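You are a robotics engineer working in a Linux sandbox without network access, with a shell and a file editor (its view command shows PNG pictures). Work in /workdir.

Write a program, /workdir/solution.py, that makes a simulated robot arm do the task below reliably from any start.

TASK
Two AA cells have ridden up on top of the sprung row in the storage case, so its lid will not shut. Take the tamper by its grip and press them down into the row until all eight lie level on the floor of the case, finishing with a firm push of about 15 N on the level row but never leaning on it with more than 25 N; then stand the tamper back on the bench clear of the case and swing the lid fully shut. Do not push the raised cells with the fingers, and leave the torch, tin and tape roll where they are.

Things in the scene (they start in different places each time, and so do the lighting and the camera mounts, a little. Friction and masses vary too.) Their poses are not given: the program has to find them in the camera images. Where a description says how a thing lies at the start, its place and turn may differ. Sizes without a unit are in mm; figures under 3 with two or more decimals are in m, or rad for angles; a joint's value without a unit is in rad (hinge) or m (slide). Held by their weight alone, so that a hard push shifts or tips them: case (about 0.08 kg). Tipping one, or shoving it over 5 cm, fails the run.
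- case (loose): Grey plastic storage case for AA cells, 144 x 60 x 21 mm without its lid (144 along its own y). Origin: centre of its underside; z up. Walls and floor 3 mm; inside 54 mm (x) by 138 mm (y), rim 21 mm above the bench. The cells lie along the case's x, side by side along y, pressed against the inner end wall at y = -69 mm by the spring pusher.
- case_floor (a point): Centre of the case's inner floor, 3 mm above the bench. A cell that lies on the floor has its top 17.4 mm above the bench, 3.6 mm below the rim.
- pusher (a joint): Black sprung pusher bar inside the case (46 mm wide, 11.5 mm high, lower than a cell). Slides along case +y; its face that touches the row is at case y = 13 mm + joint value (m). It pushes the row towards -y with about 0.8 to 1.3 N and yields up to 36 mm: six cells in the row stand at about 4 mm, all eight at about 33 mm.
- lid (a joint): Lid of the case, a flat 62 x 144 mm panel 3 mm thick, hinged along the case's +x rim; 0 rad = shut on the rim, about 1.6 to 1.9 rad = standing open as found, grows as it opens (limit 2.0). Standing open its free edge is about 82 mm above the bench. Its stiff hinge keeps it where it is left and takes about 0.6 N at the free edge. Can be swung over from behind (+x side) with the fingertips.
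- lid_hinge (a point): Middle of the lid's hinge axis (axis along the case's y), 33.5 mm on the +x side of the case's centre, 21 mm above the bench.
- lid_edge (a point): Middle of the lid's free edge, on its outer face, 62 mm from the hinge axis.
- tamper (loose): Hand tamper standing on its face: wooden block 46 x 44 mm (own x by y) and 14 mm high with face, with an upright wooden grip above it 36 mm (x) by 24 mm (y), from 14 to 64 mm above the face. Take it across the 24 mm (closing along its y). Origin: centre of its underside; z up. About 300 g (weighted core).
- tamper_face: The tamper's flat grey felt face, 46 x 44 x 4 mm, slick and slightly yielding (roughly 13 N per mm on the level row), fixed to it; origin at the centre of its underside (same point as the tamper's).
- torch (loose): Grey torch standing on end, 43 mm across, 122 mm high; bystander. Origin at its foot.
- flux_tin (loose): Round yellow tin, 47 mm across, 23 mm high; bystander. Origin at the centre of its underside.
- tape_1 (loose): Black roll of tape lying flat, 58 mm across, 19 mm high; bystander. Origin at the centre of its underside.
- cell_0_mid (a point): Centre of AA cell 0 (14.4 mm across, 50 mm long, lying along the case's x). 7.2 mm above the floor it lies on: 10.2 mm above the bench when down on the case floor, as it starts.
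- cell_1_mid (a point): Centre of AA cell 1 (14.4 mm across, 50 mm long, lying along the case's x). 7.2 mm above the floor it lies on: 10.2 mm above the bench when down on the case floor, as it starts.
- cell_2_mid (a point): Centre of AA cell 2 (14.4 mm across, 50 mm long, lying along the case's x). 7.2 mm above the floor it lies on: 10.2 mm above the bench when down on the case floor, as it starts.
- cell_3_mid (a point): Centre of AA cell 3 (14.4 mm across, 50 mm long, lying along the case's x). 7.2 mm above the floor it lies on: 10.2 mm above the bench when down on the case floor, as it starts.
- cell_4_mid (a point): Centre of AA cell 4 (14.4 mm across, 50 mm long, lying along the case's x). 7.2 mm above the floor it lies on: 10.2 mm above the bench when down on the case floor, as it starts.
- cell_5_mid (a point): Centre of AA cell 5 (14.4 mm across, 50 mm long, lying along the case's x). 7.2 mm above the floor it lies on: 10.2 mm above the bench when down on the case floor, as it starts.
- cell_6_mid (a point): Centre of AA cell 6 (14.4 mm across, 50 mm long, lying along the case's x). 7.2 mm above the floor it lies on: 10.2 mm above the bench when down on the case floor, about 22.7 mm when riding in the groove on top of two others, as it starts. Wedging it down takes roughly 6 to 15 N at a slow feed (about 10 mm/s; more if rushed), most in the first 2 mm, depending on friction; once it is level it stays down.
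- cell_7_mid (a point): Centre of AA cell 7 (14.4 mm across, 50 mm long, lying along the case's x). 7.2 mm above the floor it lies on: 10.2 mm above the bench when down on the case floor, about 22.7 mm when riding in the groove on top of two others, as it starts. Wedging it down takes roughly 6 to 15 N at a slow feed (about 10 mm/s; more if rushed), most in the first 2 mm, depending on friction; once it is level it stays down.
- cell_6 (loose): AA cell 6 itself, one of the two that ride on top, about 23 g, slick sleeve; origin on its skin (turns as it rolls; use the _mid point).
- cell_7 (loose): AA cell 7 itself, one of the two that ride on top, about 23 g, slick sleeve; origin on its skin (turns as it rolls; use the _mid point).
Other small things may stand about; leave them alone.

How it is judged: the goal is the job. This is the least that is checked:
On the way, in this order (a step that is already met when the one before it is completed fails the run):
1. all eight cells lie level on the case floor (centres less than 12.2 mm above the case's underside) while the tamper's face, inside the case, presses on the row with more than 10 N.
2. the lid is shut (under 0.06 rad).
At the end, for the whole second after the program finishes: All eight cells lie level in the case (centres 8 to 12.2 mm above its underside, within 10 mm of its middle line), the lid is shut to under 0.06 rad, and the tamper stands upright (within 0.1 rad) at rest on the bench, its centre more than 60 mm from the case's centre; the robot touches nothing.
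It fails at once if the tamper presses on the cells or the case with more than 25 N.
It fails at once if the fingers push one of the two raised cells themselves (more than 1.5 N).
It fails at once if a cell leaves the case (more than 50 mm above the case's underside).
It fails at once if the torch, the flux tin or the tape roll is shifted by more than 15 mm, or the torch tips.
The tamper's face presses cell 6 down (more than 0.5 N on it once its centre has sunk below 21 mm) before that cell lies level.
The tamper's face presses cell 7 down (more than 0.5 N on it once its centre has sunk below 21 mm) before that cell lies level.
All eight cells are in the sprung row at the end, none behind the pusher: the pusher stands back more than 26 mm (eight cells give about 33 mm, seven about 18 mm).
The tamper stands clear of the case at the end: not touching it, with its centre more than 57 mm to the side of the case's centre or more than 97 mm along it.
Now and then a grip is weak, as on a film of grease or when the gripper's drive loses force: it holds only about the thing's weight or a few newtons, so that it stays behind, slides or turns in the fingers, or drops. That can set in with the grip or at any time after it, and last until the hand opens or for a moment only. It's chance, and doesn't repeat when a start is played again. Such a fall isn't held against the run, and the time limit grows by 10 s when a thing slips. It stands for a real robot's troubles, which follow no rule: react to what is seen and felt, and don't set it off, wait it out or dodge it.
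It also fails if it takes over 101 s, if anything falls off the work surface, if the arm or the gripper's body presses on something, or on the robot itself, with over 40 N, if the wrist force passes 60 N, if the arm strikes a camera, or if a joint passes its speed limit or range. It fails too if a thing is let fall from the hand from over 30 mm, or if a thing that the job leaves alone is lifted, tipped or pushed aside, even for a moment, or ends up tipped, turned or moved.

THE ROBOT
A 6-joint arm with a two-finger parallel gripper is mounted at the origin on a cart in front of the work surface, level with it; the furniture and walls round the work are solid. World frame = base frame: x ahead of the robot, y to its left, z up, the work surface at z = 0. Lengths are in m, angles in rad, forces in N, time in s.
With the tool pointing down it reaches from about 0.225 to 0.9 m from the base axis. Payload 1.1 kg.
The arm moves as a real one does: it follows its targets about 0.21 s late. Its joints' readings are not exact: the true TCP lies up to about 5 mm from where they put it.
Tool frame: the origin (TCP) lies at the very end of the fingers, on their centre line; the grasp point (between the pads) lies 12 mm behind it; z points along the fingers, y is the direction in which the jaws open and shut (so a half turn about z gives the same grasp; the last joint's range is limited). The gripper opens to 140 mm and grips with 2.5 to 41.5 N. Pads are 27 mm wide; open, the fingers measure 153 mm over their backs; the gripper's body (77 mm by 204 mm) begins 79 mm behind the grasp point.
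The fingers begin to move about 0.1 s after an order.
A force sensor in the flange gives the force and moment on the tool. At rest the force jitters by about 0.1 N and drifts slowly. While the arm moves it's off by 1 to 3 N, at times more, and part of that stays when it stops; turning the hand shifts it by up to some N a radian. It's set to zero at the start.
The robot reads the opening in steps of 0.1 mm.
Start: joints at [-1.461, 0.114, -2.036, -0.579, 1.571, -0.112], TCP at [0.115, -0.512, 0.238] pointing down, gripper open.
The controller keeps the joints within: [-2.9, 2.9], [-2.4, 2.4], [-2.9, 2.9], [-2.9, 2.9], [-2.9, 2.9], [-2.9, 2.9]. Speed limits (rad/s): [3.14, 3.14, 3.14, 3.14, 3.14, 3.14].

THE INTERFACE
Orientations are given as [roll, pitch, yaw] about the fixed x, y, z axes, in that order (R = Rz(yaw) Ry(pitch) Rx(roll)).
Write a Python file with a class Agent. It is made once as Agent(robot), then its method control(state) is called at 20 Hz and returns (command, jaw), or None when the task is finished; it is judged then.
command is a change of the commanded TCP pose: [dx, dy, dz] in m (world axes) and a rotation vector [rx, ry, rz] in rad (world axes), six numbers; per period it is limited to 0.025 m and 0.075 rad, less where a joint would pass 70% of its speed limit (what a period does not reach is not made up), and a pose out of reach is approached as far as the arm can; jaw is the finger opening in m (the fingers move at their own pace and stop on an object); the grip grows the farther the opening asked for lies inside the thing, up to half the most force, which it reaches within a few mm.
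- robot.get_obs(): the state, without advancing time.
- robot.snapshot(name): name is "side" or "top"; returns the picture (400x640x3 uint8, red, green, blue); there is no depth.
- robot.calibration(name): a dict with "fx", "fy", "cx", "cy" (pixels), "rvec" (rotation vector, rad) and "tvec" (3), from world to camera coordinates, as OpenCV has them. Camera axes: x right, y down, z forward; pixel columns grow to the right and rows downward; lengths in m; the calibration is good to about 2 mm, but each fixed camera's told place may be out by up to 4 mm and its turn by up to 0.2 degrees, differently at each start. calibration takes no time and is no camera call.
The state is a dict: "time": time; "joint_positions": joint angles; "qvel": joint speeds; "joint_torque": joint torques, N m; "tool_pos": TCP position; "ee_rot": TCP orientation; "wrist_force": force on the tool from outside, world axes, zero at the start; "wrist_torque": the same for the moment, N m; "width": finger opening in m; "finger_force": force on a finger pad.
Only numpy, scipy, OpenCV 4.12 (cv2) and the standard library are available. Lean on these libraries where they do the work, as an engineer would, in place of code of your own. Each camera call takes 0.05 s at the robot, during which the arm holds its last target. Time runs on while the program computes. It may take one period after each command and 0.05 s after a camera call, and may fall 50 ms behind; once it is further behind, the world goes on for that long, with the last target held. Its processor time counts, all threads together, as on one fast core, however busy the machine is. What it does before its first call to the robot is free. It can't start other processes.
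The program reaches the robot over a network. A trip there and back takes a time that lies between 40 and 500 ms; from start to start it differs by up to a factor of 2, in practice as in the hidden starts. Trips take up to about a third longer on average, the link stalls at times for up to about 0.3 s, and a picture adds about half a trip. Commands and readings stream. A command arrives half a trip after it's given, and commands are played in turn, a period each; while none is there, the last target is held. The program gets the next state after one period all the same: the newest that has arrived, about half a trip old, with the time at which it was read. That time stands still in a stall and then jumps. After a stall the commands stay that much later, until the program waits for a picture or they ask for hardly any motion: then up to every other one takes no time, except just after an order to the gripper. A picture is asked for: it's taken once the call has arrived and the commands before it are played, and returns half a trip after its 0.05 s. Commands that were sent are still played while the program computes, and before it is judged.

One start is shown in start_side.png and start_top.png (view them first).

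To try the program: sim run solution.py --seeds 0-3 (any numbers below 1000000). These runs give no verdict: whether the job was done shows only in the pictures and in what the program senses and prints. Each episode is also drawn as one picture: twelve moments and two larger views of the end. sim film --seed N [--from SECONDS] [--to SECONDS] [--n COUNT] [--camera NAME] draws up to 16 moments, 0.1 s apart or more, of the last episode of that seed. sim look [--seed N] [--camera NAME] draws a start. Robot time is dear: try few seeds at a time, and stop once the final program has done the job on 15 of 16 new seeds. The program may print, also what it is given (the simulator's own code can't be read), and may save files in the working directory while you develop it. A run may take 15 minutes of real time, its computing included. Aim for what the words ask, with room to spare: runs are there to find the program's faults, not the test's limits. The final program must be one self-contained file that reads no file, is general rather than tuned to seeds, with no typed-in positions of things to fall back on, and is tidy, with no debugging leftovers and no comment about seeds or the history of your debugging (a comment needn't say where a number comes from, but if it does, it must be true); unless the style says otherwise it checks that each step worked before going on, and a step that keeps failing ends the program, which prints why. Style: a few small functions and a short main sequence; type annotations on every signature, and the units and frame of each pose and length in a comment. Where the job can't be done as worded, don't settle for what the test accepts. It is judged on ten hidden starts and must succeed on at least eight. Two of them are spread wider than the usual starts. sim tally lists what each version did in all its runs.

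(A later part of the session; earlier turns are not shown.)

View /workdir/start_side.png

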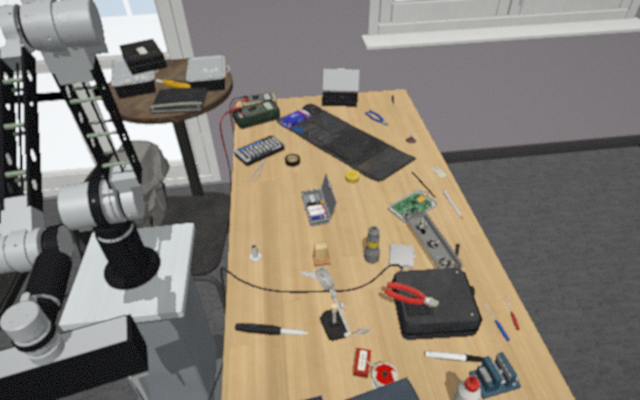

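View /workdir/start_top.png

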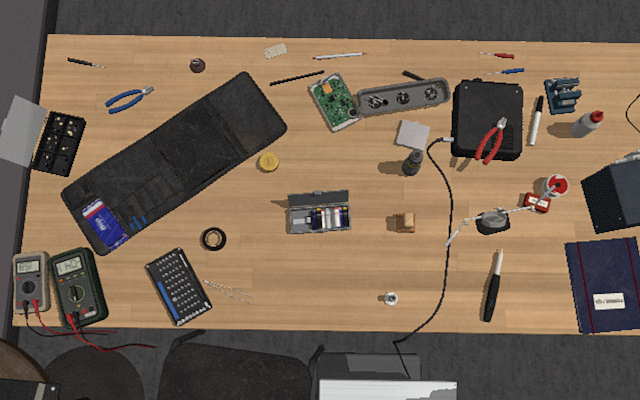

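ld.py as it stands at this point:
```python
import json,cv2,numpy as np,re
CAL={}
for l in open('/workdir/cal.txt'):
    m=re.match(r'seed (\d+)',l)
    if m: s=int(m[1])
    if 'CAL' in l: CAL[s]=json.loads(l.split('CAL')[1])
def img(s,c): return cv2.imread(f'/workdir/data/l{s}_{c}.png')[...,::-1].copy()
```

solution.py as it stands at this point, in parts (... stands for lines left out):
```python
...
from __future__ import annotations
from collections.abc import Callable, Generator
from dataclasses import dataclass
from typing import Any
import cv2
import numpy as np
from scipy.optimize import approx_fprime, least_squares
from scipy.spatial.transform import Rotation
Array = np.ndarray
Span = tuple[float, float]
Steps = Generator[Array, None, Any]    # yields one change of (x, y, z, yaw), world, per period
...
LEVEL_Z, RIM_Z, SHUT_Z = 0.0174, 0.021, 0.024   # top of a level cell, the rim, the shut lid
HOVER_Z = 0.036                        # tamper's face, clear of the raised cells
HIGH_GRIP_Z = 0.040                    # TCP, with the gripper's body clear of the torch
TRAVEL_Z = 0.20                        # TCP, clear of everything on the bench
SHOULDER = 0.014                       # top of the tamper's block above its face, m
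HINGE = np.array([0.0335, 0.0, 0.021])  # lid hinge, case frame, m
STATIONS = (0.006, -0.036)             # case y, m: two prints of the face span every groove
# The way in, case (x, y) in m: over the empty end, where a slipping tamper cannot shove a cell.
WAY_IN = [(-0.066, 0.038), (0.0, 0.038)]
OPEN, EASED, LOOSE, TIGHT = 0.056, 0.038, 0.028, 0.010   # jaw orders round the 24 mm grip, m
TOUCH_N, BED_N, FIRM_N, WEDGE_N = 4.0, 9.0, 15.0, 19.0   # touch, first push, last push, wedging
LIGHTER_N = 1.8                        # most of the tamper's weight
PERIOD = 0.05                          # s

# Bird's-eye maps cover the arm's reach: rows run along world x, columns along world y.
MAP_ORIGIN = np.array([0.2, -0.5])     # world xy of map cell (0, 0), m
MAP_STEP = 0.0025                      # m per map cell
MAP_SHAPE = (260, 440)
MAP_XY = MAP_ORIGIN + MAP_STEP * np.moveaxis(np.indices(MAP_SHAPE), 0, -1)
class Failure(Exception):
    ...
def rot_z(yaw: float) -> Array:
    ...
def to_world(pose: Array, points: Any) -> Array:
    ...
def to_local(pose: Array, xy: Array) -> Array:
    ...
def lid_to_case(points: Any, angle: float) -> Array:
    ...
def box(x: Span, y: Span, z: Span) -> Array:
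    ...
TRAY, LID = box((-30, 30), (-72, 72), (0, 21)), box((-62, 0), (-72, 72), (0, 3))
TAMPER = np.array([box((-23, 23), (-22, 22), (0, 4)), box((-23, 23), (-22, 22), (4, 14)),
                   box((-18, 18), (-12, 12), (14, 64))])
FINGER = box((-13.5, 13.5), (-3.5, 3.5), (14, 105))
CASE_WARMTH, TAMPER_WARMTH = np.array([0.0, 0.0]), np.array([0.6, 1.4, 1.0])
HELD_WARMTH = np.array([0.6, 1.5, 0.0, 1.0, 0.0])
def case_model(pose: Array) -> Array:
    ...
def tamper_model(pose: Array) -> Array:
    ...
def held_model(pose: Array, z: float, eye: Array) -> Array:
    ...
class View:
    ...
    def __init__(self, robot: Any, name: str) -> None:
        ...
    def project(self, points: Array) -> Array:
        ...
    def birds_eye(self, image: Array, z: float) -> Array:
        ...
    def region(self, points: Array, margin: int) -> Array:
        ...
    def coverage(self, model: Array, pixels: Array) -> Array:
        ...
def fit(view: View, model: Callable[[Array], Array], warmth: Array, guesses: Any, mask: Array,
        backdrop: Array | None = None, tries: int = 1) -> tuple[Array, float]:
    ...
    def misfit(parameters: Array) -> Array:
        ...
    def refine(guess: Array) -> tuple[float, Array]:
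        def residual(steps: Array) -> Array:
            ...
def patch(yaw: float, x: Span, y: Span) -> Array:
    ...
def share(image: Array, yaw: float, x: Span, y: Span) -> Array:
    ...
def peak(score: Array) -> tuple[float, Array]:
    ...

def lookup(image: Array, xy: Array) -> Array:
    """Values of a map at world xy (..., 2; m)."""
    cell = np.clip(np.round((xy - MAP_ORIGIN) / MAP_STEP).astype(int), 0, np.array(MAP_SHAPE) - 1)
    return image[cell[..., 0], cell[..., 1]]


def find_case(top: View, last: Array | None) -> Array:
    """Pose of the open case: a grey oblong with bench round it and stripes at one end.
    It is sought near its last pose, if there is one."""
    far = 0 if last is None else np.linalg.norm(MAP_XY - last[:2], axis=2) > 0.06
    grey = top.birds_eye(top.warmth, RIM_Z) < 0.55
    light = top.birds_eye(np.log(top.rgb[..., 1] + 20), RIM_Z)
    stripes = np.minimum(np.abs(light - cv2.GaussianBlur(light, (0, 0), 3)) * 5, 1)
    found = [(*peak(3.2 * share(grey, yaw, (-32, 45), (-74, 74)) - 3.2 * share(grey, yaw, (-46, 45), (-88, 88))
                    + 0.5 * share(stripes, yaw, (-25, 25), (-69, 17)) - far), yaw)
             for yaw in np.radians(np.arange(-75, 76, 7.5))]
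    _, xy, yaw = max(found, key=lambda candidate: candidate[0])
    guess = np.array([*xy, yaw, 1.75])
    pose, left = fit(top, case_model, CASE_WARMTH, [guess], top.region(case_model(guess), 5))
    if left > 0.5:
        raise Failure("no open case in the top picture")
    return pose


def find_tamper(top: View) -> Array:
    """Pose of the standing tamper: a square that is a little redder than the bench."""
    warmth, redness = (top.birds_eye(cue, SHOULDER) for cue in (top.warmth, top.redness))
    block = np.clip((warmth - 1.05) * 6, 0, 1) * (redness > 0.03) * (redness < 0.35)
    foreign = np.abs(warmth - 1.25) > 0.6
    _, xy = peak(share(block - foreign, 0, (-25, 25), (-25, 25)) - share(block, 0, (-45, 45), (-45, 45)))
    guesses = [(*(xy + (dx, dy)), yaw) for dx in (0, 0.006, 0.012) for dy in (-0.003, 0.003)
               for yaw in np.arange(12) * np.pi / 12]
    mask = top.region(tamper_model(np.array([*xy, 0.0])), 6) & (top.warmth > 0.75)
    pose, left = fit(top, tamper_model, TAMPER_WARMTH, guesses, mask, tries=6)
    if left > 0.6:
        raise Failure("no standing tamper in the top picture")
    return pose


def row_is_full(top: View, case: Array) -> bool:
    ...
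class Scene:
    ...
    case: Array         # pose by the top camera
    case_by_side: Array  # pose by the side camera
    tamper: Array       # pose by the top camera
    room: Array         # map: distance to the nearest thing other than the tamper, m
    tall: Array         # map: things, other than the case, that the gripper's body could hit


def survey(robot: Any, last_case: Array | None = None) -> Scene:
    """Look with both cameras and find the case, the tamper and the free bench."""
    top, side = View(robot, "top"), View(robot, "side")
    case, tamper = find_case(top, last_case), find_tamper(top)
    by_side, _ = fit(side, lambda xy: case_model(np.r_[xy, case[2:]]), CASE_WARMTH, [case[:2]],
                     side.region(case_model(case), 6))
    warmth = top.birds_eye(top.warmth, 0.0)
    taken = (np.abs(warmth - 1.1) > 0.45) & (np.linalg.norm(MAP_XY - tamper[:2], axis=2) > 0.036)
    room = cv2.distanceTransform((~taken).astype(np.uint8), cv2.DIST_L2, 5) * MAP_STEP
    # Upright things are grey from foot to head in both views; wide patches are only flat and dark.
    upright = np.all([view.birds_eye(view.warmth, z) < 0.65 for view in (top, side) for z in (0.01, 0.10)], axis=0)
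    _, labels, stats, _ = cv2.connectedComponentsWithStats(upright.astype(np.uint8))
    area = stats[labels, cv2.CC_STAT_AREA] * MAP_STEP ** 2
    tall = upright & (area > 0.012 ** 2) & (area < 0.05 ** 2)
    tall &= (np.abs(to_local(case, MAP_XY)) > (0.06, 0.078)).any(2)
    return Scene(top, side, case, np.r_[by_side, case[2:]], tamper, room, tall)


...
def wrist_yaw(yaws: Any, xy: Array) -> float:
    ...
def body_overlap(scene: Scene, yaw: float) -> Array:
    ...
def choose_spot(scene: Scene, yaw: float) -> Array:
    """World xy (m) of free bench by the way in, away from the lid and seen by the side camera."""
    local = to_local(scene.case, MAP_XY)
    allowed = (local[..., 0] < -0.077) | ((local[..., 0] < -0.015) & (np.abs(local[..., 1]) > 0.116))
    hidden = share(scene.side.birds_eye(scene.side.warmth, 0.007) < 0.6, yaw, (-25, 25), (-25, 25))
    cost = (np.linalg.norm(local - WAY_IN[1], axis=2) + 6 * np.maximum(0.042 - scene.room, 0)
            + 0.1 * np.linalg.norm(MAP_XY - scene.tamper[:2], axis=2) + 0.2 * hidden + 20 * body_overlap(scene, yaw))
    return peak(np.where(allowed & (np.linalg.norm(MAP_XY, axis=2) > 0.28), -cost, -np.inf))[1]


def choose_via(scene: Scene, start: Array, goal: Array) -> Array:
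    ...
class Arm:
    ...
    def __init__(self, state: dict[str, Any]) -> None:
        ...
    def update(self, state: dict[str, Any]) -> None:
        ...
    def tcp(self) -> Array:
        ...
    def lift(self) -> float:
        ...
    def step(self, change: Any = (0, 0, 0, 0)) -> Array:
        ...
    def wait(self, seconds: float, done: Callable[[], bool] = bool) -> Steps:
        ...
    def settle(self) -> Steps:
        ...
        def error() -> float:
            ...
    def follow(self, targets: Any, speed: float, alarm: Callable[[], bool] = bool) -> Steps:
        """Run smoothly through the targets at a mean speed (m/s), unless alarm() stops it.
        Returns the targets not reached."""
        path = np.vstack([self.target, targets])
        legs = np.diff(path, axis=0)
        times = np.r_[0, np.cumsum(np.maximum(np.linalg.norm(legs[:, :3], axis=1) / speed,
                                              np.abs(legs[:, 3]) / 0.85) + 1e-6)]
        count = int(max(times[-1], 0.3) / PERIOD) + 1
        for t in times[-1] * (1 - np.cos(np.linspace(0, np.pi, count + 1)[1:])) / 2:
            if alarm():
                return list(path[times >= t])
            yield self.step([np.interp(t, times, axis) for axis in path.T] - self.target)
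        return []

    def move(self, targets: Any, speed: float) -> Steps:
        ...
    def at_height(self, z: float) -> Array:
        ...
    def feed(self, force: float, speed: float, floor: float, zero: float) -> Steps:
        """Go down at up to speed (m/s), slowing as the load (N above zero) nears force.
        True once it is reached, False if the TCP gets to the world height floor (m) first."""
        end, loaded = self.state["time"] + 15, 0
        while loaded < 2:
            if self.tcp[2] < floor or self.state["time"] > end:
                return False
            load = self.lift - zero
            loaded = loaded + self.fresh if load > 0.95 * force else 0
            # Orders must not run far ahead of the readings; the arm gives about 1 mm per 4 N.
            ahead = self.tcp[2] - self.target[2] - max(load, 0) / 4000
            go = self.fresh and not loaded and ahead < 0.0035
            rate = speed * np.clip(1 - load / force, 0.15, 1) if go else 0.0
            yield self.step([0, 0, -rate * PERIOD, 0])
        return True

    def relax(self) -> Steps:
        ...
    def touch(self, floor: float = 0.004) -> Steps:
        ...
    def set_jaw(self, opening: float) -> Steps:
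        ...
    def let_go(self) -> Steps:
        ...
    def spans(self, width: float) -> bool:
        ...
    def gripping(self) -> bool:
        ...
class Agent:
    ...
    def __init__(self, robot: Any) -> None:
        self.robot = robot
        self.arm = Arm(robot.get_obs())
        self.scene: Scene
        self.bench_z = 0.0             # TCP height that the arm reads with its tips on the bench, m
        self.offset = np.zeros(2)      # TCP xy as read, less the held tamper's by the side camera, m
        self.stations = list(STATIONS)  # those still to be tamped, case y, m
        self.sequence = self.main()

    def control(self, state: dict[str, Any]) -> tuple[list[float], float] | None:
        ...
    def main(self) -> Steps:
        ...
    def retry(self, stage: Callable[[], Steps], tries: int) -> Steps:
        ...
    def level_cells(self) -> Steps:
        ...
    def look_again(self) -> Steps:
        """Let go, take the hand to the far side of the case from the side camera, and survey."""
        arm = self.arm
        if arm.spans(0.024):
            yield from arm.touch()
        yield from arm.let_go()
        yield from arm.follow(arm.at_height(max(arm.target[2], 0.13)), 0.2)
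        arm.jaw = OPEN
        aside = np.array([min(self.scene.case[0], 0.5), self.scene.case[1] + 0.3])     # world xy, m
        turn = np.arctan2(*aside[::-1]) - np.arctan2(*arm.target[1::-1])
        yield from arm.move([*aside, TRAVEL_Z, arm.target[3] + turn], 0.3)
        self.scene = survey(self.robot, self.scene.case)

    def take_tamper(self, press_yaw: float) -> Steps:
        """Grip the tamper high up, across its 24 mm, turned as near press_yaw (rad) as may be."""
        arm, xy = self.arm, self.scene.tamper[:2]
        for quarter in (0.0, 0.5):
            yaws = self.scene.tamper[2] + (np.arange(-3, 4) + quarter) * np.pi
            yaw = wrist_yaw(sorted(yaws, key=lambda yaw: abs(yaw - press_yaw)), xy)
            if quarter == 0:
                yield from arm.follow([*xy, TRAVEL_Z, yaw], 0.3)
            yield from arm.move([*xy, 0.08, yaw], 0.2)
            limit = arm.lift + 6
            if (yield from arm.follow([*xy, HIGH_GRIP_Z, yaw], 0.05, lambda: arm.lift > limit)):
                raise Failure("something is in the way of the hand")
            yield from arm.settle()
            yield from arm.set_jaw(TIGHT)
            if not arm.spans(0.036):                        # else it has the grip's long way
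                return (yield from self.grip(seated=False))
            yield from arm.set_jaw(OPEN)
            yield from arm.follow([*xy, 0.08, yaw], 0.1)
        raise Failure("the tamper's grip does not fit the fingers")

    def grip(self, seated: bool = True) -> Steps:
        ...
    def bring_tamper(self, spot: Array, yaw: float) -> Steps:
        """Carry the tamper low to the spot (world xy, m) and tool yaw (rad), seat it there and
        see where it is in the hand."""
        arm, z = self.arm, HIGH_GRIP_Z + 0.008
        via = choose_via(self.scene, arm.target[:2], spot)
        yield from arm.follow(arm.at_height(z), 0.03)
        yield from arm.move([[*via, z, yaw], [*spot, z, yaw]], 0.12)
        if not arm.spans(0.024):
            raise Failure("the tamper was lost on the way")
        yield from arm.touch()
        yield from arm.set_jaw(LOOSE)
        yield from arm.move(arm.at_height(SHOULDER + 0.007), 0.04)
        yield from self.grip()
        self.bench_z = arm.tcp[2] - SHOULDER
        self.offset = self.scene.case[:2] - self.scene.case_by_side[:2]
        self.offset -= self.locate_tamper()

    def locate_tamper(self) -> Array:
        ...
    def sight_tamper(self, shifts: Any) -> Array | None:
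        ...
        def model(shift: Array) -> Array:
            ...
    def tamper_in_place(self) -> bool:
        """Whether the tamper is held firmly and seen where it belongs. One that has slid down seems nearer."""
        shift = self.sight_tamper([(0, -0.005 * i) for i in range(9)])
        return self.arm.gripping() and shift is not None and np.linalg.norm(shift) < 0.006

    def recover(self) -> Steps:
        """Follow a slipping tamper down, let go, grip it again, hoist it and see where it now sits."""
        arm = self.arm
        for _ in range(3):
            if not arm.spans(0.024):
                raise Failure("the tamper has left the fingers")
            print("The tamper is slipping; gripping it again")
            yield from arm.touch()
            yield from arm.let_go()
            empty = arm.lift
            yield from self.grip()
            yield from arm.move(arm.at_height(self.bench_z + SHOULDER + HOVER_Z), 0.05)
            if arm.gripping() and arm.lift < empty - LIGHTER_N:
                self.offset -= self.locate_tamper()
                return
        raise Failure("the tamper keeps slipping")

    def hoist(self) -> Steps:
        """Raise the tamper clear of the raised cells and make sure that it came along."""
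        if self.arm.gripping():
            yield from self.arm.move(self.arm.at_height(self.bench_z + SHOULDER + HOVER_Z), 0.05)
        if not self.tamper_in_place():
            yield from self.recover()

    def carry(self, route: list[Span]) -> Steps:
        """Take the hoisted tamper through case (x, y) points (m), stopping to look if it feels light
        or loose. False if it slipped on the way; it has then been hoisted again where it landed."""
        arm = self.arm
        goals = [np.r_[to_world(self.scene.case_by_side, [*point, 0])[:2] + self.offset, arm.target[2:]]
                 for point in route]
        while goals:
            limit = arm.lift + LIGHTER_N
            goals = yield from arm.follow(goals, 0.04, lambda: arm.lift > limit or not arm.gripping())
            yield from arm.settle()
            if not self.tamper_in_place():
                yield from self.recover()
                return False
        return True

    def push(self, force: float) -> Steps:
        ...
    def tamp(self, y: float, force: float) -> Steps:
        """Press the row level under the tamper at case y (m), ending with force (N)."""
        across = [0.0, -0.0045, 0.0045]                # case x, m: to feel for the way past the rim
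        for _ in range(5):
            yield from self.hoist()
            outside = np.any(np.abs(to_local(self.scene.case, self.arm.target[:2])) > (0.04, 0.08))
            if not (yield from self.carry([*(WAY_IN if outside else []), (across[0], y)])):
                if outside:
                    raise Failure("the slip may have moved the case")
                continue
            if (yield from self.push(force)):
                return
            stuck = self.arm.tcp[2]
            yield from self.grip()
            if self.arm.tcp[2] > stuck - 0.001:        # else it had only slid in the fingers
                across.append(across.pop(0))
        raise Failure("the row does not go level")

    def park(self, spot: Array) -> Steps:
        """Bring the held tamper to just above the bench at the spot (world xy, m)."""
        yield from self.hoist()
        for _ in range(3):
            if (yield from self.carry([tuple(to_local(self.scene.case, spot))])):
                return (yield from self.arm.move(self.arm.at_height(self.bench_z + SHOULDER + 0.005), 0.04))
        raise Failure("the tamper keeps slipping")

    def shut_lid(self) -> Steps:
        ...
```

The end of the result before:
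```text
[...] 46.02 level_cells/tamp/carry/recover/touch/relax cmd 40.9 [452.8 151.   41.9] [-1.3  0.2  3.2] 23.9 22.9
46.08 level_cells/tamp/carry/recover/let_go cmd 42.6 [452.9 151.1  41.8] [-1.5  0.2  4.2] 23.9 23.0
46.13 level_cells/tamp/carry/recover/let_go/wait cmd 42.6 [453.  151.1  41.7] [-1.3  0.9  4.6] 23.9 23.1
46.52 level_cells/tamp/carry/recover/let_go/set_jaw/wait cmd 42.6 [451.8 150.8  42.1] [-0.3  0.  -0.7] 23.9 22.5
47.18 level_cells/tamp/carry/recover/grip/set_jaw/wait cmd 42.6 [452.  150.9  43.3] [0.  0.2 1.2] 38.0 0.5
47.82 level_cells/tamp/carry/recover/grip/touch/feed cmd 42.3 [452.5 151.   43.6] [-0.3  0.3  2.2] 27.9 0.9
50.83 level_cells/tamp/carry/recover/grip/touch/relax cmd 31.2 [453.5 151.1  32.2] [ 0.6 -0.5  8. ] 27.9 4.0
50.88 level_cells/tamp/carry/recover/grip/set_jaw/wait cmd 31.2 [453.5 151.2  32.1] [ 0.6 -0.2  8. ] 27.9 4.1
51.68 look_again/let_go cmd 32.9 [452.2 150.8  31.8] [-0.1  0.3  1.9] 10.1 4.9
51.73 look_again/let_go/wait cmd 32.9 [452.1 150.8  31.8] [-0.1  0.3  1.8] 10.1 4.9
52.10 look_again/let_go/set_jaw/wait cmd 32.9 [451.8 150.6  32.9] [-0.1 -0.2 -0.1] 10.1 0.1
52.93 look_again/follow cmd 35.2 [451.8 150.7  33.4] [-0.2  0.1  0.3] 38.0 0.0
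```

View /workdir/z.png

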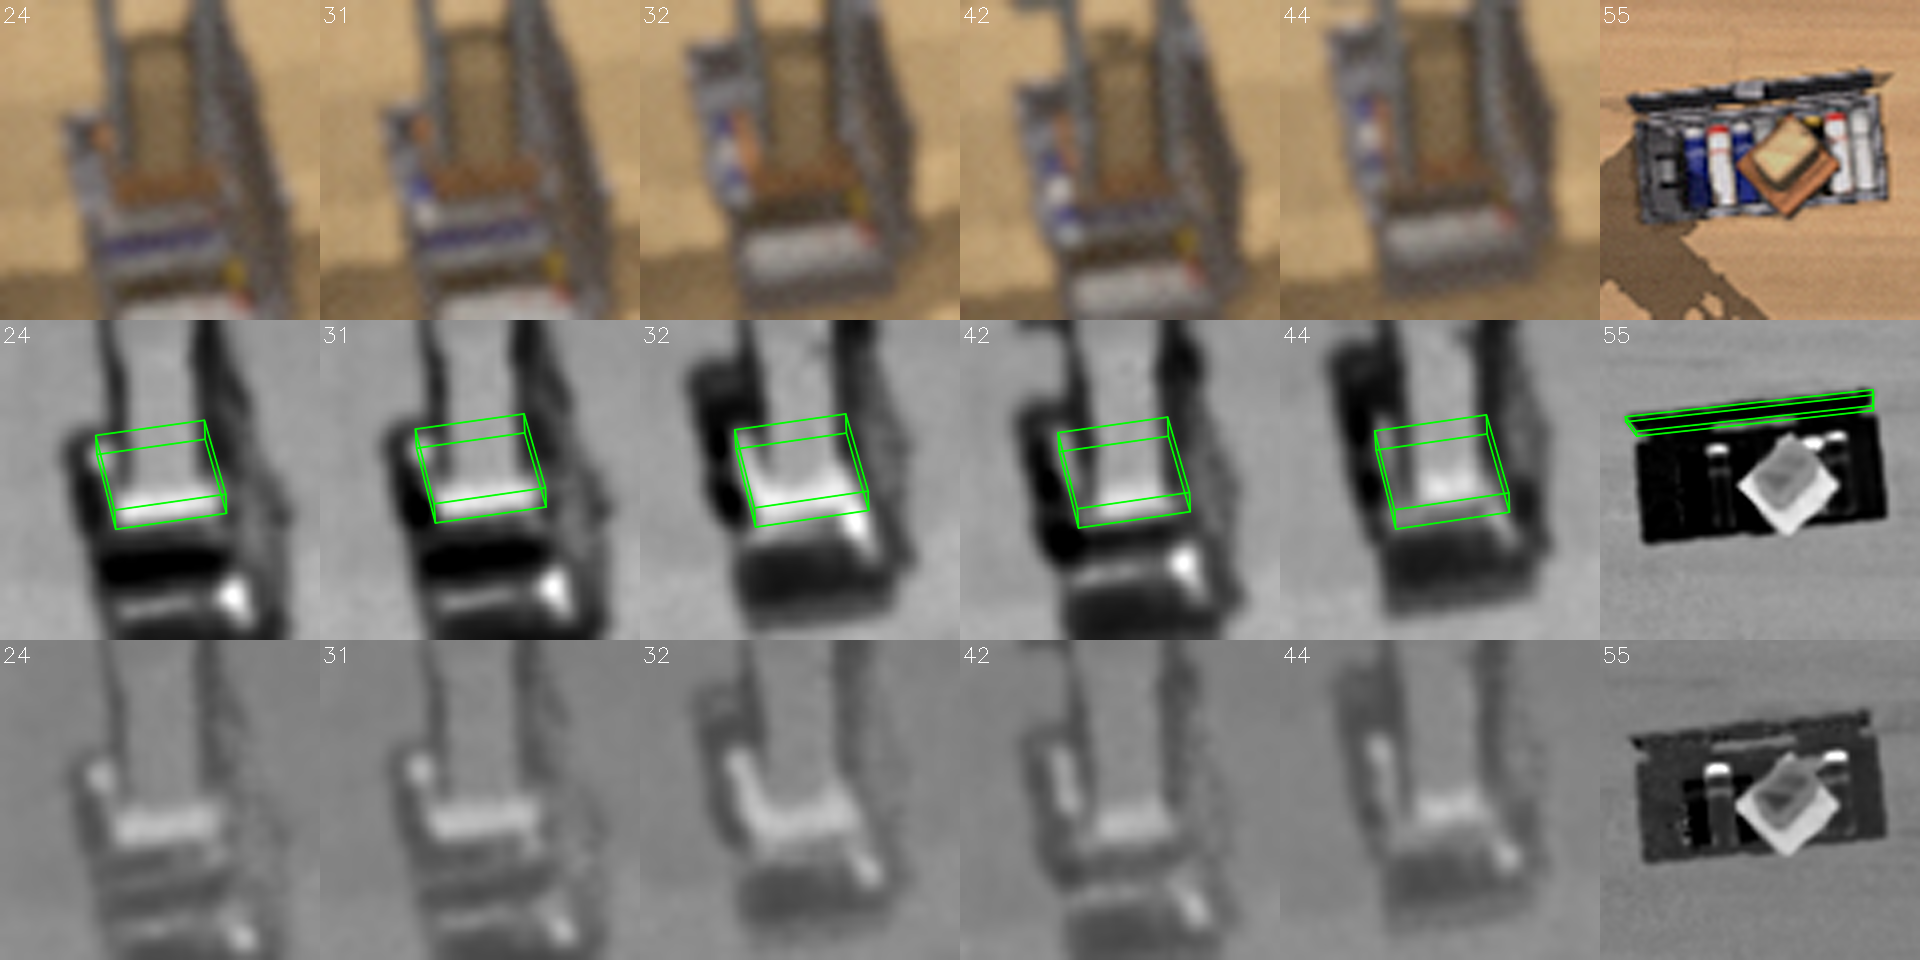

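```bash
cd /workdir; python - <<'E'
s=open('solution.py').read()
def rep(a,b):
    global s
    assert s.count(a)==1,a
    s=s.replace(a,b)
def between(a,b,new):
    global s
    i=s.index(a);j=s.index(b,i) if b else len(s)
    s=s[:i]+new+s[j:]
between("# The way in,","OPEN, EASED,","")
rep("local - WAY_IN[1]","local - (0, STATIONS[0])")
rep("free bench by the way in,","free bench beside the row,")
between("    def carry(","    def push(",'''    def carry(self, x: float, y: float) -> Steps:
        """Take the hoisted tamper to case (x, y) (m), stopping to look if it feels light or loose.
        False if it slipped on the way; it has then been hoisted again where it landed."""
        arm, arrived = self.arm, False
        goal = np.r_[to_world(self.scene.case_by_side, [x, y, 0])[:2] + self.offset, arm.target[2:]]
        while not arrived:
            limit = arm.lift + LIGHTER_N
            arrived = yield from arm.follow(goal, 0.04, lambda: arm.lift > limit or not arm.gripping())
            yield from arm.settle()
            if not self.tamper_in_place():
                yield from self.recover()
                return False
        return True

''')
rep('''at a mean speed (m/s), unless alarm() stops it.
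        Returns the targets not reached."""''','''at a mean speed (m/s); False if alarm() stopped it."""''')
rep("return list(path[times >= t])","return False")
rep("        return []","        return True")
rep("if (yield from arm.follow([*xy, HIGH_GRIP_Z","if not (yield from arm.follow([*xy, HIGH_GRIP_Z")
rep("self.carry([*(WAY_IN if outside else []), (across[0], y)])","self.carry(across[0], y)")
rep("self.carry([tuple(to_local(self.scene.case, spot))])","self.carry(*to_local(self.scene.case, spot))")
rep("np.linalg.norm(shift) < 0.006","np.linalg.norm(shift) < self.leeway")
rep('''                self.offset -= self.locate_tamper()
                return
''','''                shift = self.locate_tamper()
                self.offset -= shift
                self.leeway += np.linalg.norm(shift) / 2    # off centre, the fingers hide more of it
                return
''')
rep('''        self.offset -= self.locate_tamper()
''','''        self.offset -= self.locate_tamper()
        self.leeway = SIGHT_ERROR
''')
rep("        self.stations = list(STATIONS)  #","        self.leeway = SIGHT_ERROR      # how far off the held tamper may seem without having slipped, m\n        self.stations = list(STATIONS)  #")
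rep("PERIOD = 0.05 ","SIGHT_ERROR = 0.006                    # allowed for in the side camera's sight of the tamper, m\nPERIOD = 0.05 ")
# priors for later looks
rep("def find_case(top: View, last: Array | None)","def find_case(top: View, search: Array)")
rep('''    It is sought near its last pose, if there is one."""
    far = 0 if last is None else np.linalg.norm(MAP_XY - last[:2], axis=2) > 0.06
''','''    search is a map of where it may be."""
''')
rep("(-69, 17)) - far), yaw)","(-69, 17)) + 2 * search), yaw)")
rep("def find_tamper(top: View)","def find_tamper(top: View, search: Array)")
rep('redder than the bench."""','redder than the bench.\n    search is a map of where it may be."""')
rep("- share(block, 0, (-45, 45), (-45, 45)))","- share(block, 0, (-45, 45), (-45, 45))\n                 + 2 * search)")
rep("last_case: Array | None = None) -> Scene:","last: Scene | None = None) -> Scene:")
rep('''the tamper and the free bench."""''','''the tamper and the free bench.
    After the last look, things can only have gone where the hand took or nudged them."""''')
rep("    case, tamper = find_case(top, last_case), find_tamper(top)\n",'''    distance = np.linalg.norm(MAP_XY - last.case[:2], axis=2) if last else np.zeros(MAP_SHAPE)
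    tamper_range = np.linalg.norm(last.tamper[:2] - last.case[:2]) if last else 0.0
    case, tamper = find_case(top, distance < 0.06), find_tamper(top, distance < max(tamper_range, 0.1) + 0.05)
''')
rep("survey(self.robot, self.scene.case)","survey(self.robot, self.scene)")
open('solution.py','w').write(s)
E
for s in $(seq 28 87); do for c in top side; do p=$(sim look --seed $s --camera $c | awk '{print $2}'); mv $p data/l${s}_$c.png; done; done
cat > t6.py <<'E'
from ld import *
import solution as S
class R:
    def __init__(s,k): s.k=k
    def snapshot(s,n): return img(s.k,n)
    def calibration(s,n): return CAL.get(s.k,CAL[0])[n]
of=S.fit;op=S.peak;L=[];P=[]
def f(*a,**k):
    r=of(*a,**k); L.append(round(r[1],2)); return r
def pk(sc):
    r=op(sc);P.append((r,sc));return r
S.fit=f;S.peak=pk;out=[]
def margin(P,d):
    (v,xy),_=max(P,key=lambda p:p[0][0]);far=np.linalg.norm(S.MAP_XY-xy,axis=2)>d
    return round(v-2,2),round(max(sc[far].max() for _,sc in P)-2,2)
for s in range(88):
    top=S.View(R(s),'top');L.clear();P.clear();A=np.ones(S.MAP_SHAPE,bool)
    try:
        c=S.find_case(top,A);m1=margin(P,.1);P.clear();t=S.find_tamper(top,A);m2=margin(P,.05)
    except S.Failure as e: print(s,e,L);continue
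    if m1[0]-m1[1]<.3 or m2[0]-m2[1]<.15 or max(L)>.25: print(s,m1,m2,L)
    q=top.project(S.tamper_model(t));cc=q[0].reshape(-1,2).mean(0).round().astype(int);N=20;k=4
    im=cv2.resize(top.rgb[cc[1]-N:cc[1]+N,cc[0]-N:cc[0]+N,::-1].astype(np.uint8),None,fx=k,fy=k,interpolation=cv2.INTER_CUBIC)
    cv2.polylines(im,[(((q[2,5]-cc+N+.5)*k-.5)*16).round().astype(np.int32)],True,(0,255,0),1,cv2.LINE_AA,4);cv2.putText(im,str(s),(2,14),0,.5,(255,255,255));out.append(im)
while len(out)%11: out.append(out[0]*0)
cv2.imwrite('z.png',np.vstack([np.hstack(out[i:i+11]) for i in range(0,len(out),11)]))
E
python t6.py
```

View /workdir/z.png

```text
0 (1.24, np.float64(1.1)) (0.25, np.float64(0.0)) [0.08, 0.05]
1 (1.24, np.float64(1.08)) (0.26, np.float64(0.01)) [0.09, 0.05]
2 (1.21, np.float64(1.1)) (0.28, np.float64(0.0)) [0.08, 0.07]
3 (1.3, np.float64(1.11)) (0.21, np.float64(0.01)) [0.07, 0.09]
4 (1.25, np.float64(1.06)) (0.26, np.float64(0.01)) [0.07, 0.07]
5 (1.22, np.float64(1.09)) (0.27, np.float64(0.07)) [0.08, 0.15]
6 (1.21, np.float64(1.05)) (0.21, np.float64(0.0)) [0.11, 0.17]
7 (1.28, np.float64(1.1)) (0.26, np.float64(0.01)) [0.07, 0.07]
8 (1.26, np.float64(1.1)) (0.27, np.float64(0.03)) [0.07, 0.22]
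9 (1.23, np.float64(1.1)) (0.26, np.float64(0.0)) [0.07, 0.1]
10 (1.21, np.float64(1.07)) (0.27, np.float64(0.01)) [0.09, 0.06]
11 (1.24, np.float64(1.08)) (0.27, np.float64(0.0)) [0.1, 0.03]
12 (1.3, np.float64(1.09)) (0.27, np.float64(0.0)) [0.08, 0.07]
13 (1.12, np.float64(1.07)) (0.27, np.float64(0.01)) [0.09, 0.06]
14 (1.28, np.float64(1.09)) (0.25, np.float64(0.0)) [0.07, 0.05]
15 (1.19, np.float64(1.03)) (0.2, np.float64(0.12)) [0.12, 0.21]
16 (1.26, np.float64(1.1)) (0.31, np.float64(0.02)) [0.08, 0.06]
17 (1.2, np.float64(1.03)) (0.23, np.float64(0.01)) [0.13, 0.08]
18 (1.22, np.float64(1.09)) (0.27, np.float64(0.01)) [0.08, 0.09]
19 (1.19, np.float64(1.1)) (0.25, np.float64(0.0)) [0.1, 0.05]
20 (1.32, np.float64(1.08)) (0.16, np.float64(0.01)) [0.07, 0.23]
21 (1.07, np.float64(1.03)) (0.26, np.float64(0.0)) [0.13, 0.07]
22 (1.27, np.float64(1.11)) (0.23, np.float64(0.01)) [0.09, 0.13]
23 (1.22, np.float64(1.07)) (0.23, np.float64(0.0)) [0.08, 0.08]
24 (1.25, np.float64(1.09)) (0.26, np.float64(0.23)) [0.13, 0.3]
25 (1.05, np.float64(1.04)) (0.21, np.float64(0.01)) [0.14, 0.1]
26 (1.24, np.float64(1.06)) (0.27, np.float64(0.0)) [0.09, 0.05]
27 (1.29, np.float64(1.1)) (0.31, np.float64(0.02)) [0.08, 0.06]
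28 (1.25, np.float64(1.11)) (0.27, np.float64(0.0)) [0.08, 0.08]
29 (1.2, np.float64(1.06)) (0.25, np.float64(0.0)) [0.09, 0.1]
30 (1.27, np.float64(1.07)) (0.29, np.float64(0.0)) [0.09, 0.07]
31 (1.29, np.float64(1.12)) (0.26, np.float64(0.03)) [0.08, 0.11]
32 (1.25, np.float64(1.12)) (0.26, np.float64(0.02)) [0.07, 0.2]
33 (1.23, np.float64(1.08)) (0.3, np.float64(0.0)) [0.07, 0.09]
34 (1.13, np.float64(0.98)) (0.23, np.float64(0.02)) [0.12, 0.09]
35 (1.13, np.float64(1.02)) (0.23, np.float64(0.01)) [0.12, 0.11]
36 (1.22, np.float64(1.06)) (0.26, np.float64(0.01)) [0.1, 0.19]
37 (1.29, np.float64(1.09)) (0.24, np.float64(0.02)) [0.08, 0.11]
38 (1.24, np.float64(1.04)) (0.3, np.float64(0.01)) [0.13, 0.09]
39 (1.28, np.float64(1.03)) (0.27, np.float64(0.01)) [0.07, 0.06]
40 (1.21, np.float64(1.08)) (0.25, np.float64(0.01)) [0.11, 0.08]
41 (1.16, np.float64(1.04)) (0.26, np.float64(0.03)) [0.1, 0.06]
42 (1.18, np.float64(0.97)) (0.22, np.float64(0.0)) [0.1, 0.11]
43 (1.28, np.float64(1.05)) (0.3, np.float64(0.01)) [0.08, 0.11]
44 (1.23, np.float64(1.09)) (0.21, np.float64(0.01)) [0.08, 0.07]
45 (1.22, np.float64(1.06)) (0.22, np.float64(0.01)) [0.08, 0.09]
46 (1.25, np.float64(1.04)) (0.27, np.float64(0.02)) [0.08, 0.14]
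47 (1.26, np.float64(1.04)) (0.32, np.float64(0.01)) [0.08, 0.1]
48 (1.25, np.float64(1.06)) (0.22, np.float64(0.01)) [0.09, 0.09]
49 (1.24, np.float64(1.06)) (0.21, np.float64(0.01)) [0.09, 0.11]
50 (1.23, np.float64(1.09)) (0.21, np.float64(0.01)) [0.07, 0.09]
51 (1.24, np.float64(1.02)) (0.25, np.float64(0.01)) [0.08, 0.15]
52 (1.28, np.float64(1.09)) (0.28, np.float64(0.01)) [0.09, 0.06]
53 (1.27, np.float64(1.08)) (0.25, np.float64(0.01)) [0.09, 0.06]
54 (1.2, np.float64(1.04)) (0.23, np.float64(0.0)) [0.14, 0.16]
55 (1.27, np.float64(1.11)) (0.26, np.float64(0.0)) [0.08, 0.07]
56 (1.24, np.float64(1.08)) (0.28, np.float64(0.02)) [0.08, 0.07]
57 (1.26, np.float64(1.03)) (0.29, np.float64(0.01)) [0.07, 0.08]
58 (1.16, np.float64(0.98)) (0.24, np.float64(0.02)) [0.09, 0.12]
59 (1.26, np.float64(1.05)) (0.3, np.float64(0.01)) [0.1, 0.06]
60 (1.19, np.float64(1.02)) (0.2, np.float64(0.0)) [0.1, 0.11]
61 (1.27, np.float64(1.04)) (0.26, np.float64(0.02)) [0.07, 0.06]
62 (1.26, np.float64(1.08)) (0.32, np.float64(0.01)) [0.09, 0.09]
63 (1.24, np.float64(1.05)) (0.22, np.float64(0.01)) [0.12, 0.1]
64 (1.25, np.float64(1.03)) (0.28, np.float64(0.02)) [0.07, 0.22]
65 (1.26, np.float64(1.09)) (0.27, np.float64(0.02)) [0.07, 0.07]
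66 (1.24, np.float64(1.11)) (0.31, np.float64(0.01)) [0.09, 0.05]
67 (1.27, np.float64(1.1)) (0.24, np.float64(0.01)) [0.07, 0.14]
68 (1.16, np.float64(1.05)) (0.25, np.float64(0.01)) [0.14, 0.09]
69 (1.17, np.float64(1.06)) (0.26, np.float64(0.02)) [0.1, 0.09]
70 (1.22, np.float64(1.04)) (0.23, np.float64(0.01)) [0.09, 0.09]
71 (1.14, np.float64(1.03)) (0.17, np.float64(0.02)) [0.11, 0.2]
72 (1.16, np.float64(1.05)) (0.23, np.float64(0.0)) [0.1, 0.1]
73 (1.24, np.float64(1.11)) (0.27, np.float64(0.01)) [0.07, 0.09]
74 (1.26, np.float64(1.1)) (0.25, np.float64(0.01)) [0.07, 0.06]
75 (1.23, np.float64(1.05)) (0.29, np.float64(0.02)) [0.09, 0.05]
76 (1.14, np.float64(1.1)) (0.27, np.float64(0.01)) [0.07, 0.08]
77 (1.28, np.float64(1.08)) (0.27, np.float64(0.02)) [0.07, 0.09]
78 (1.28, np.float64(1.08)) (0.22, np.float64(0.0)) [0.08, 0.07]
79 (1.14, np.float64(0.97)) (0.18, np.float64(0.0)) [0.11, 0.11]
80 (1.23, np.float64(1.02)) (0.26, np.float64(0.0)) [0.08, 0.07]
81 (1.17, np.float64(1.02)) (0.22, np.float64(0.0)) [0.1, 0.08]
82 (1.25, np.float64(1.1)) (0.27, np.float64(0.0)) [0.07, 0.1]
83 (1.23, np.float64(0.98)) (0.23, np.float64(0.01)) [0.11, 0.07]
84 (1.27, np.float64(1.05)) (0.3, np.float64(0.01)) [0.09, 0.07]
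85 (1.17, np.float64(1.04)) (0.19, np.float64(0.02)) [0.12, 0.1]
86 (1.13, np.float64(1.06)) (0.27, np.float64(0.01)) [0.1, 0.09]
87 (1.24, np.float64(1.05)) (0.27, np.float64(0.0)) [0.08, 0.05]
```

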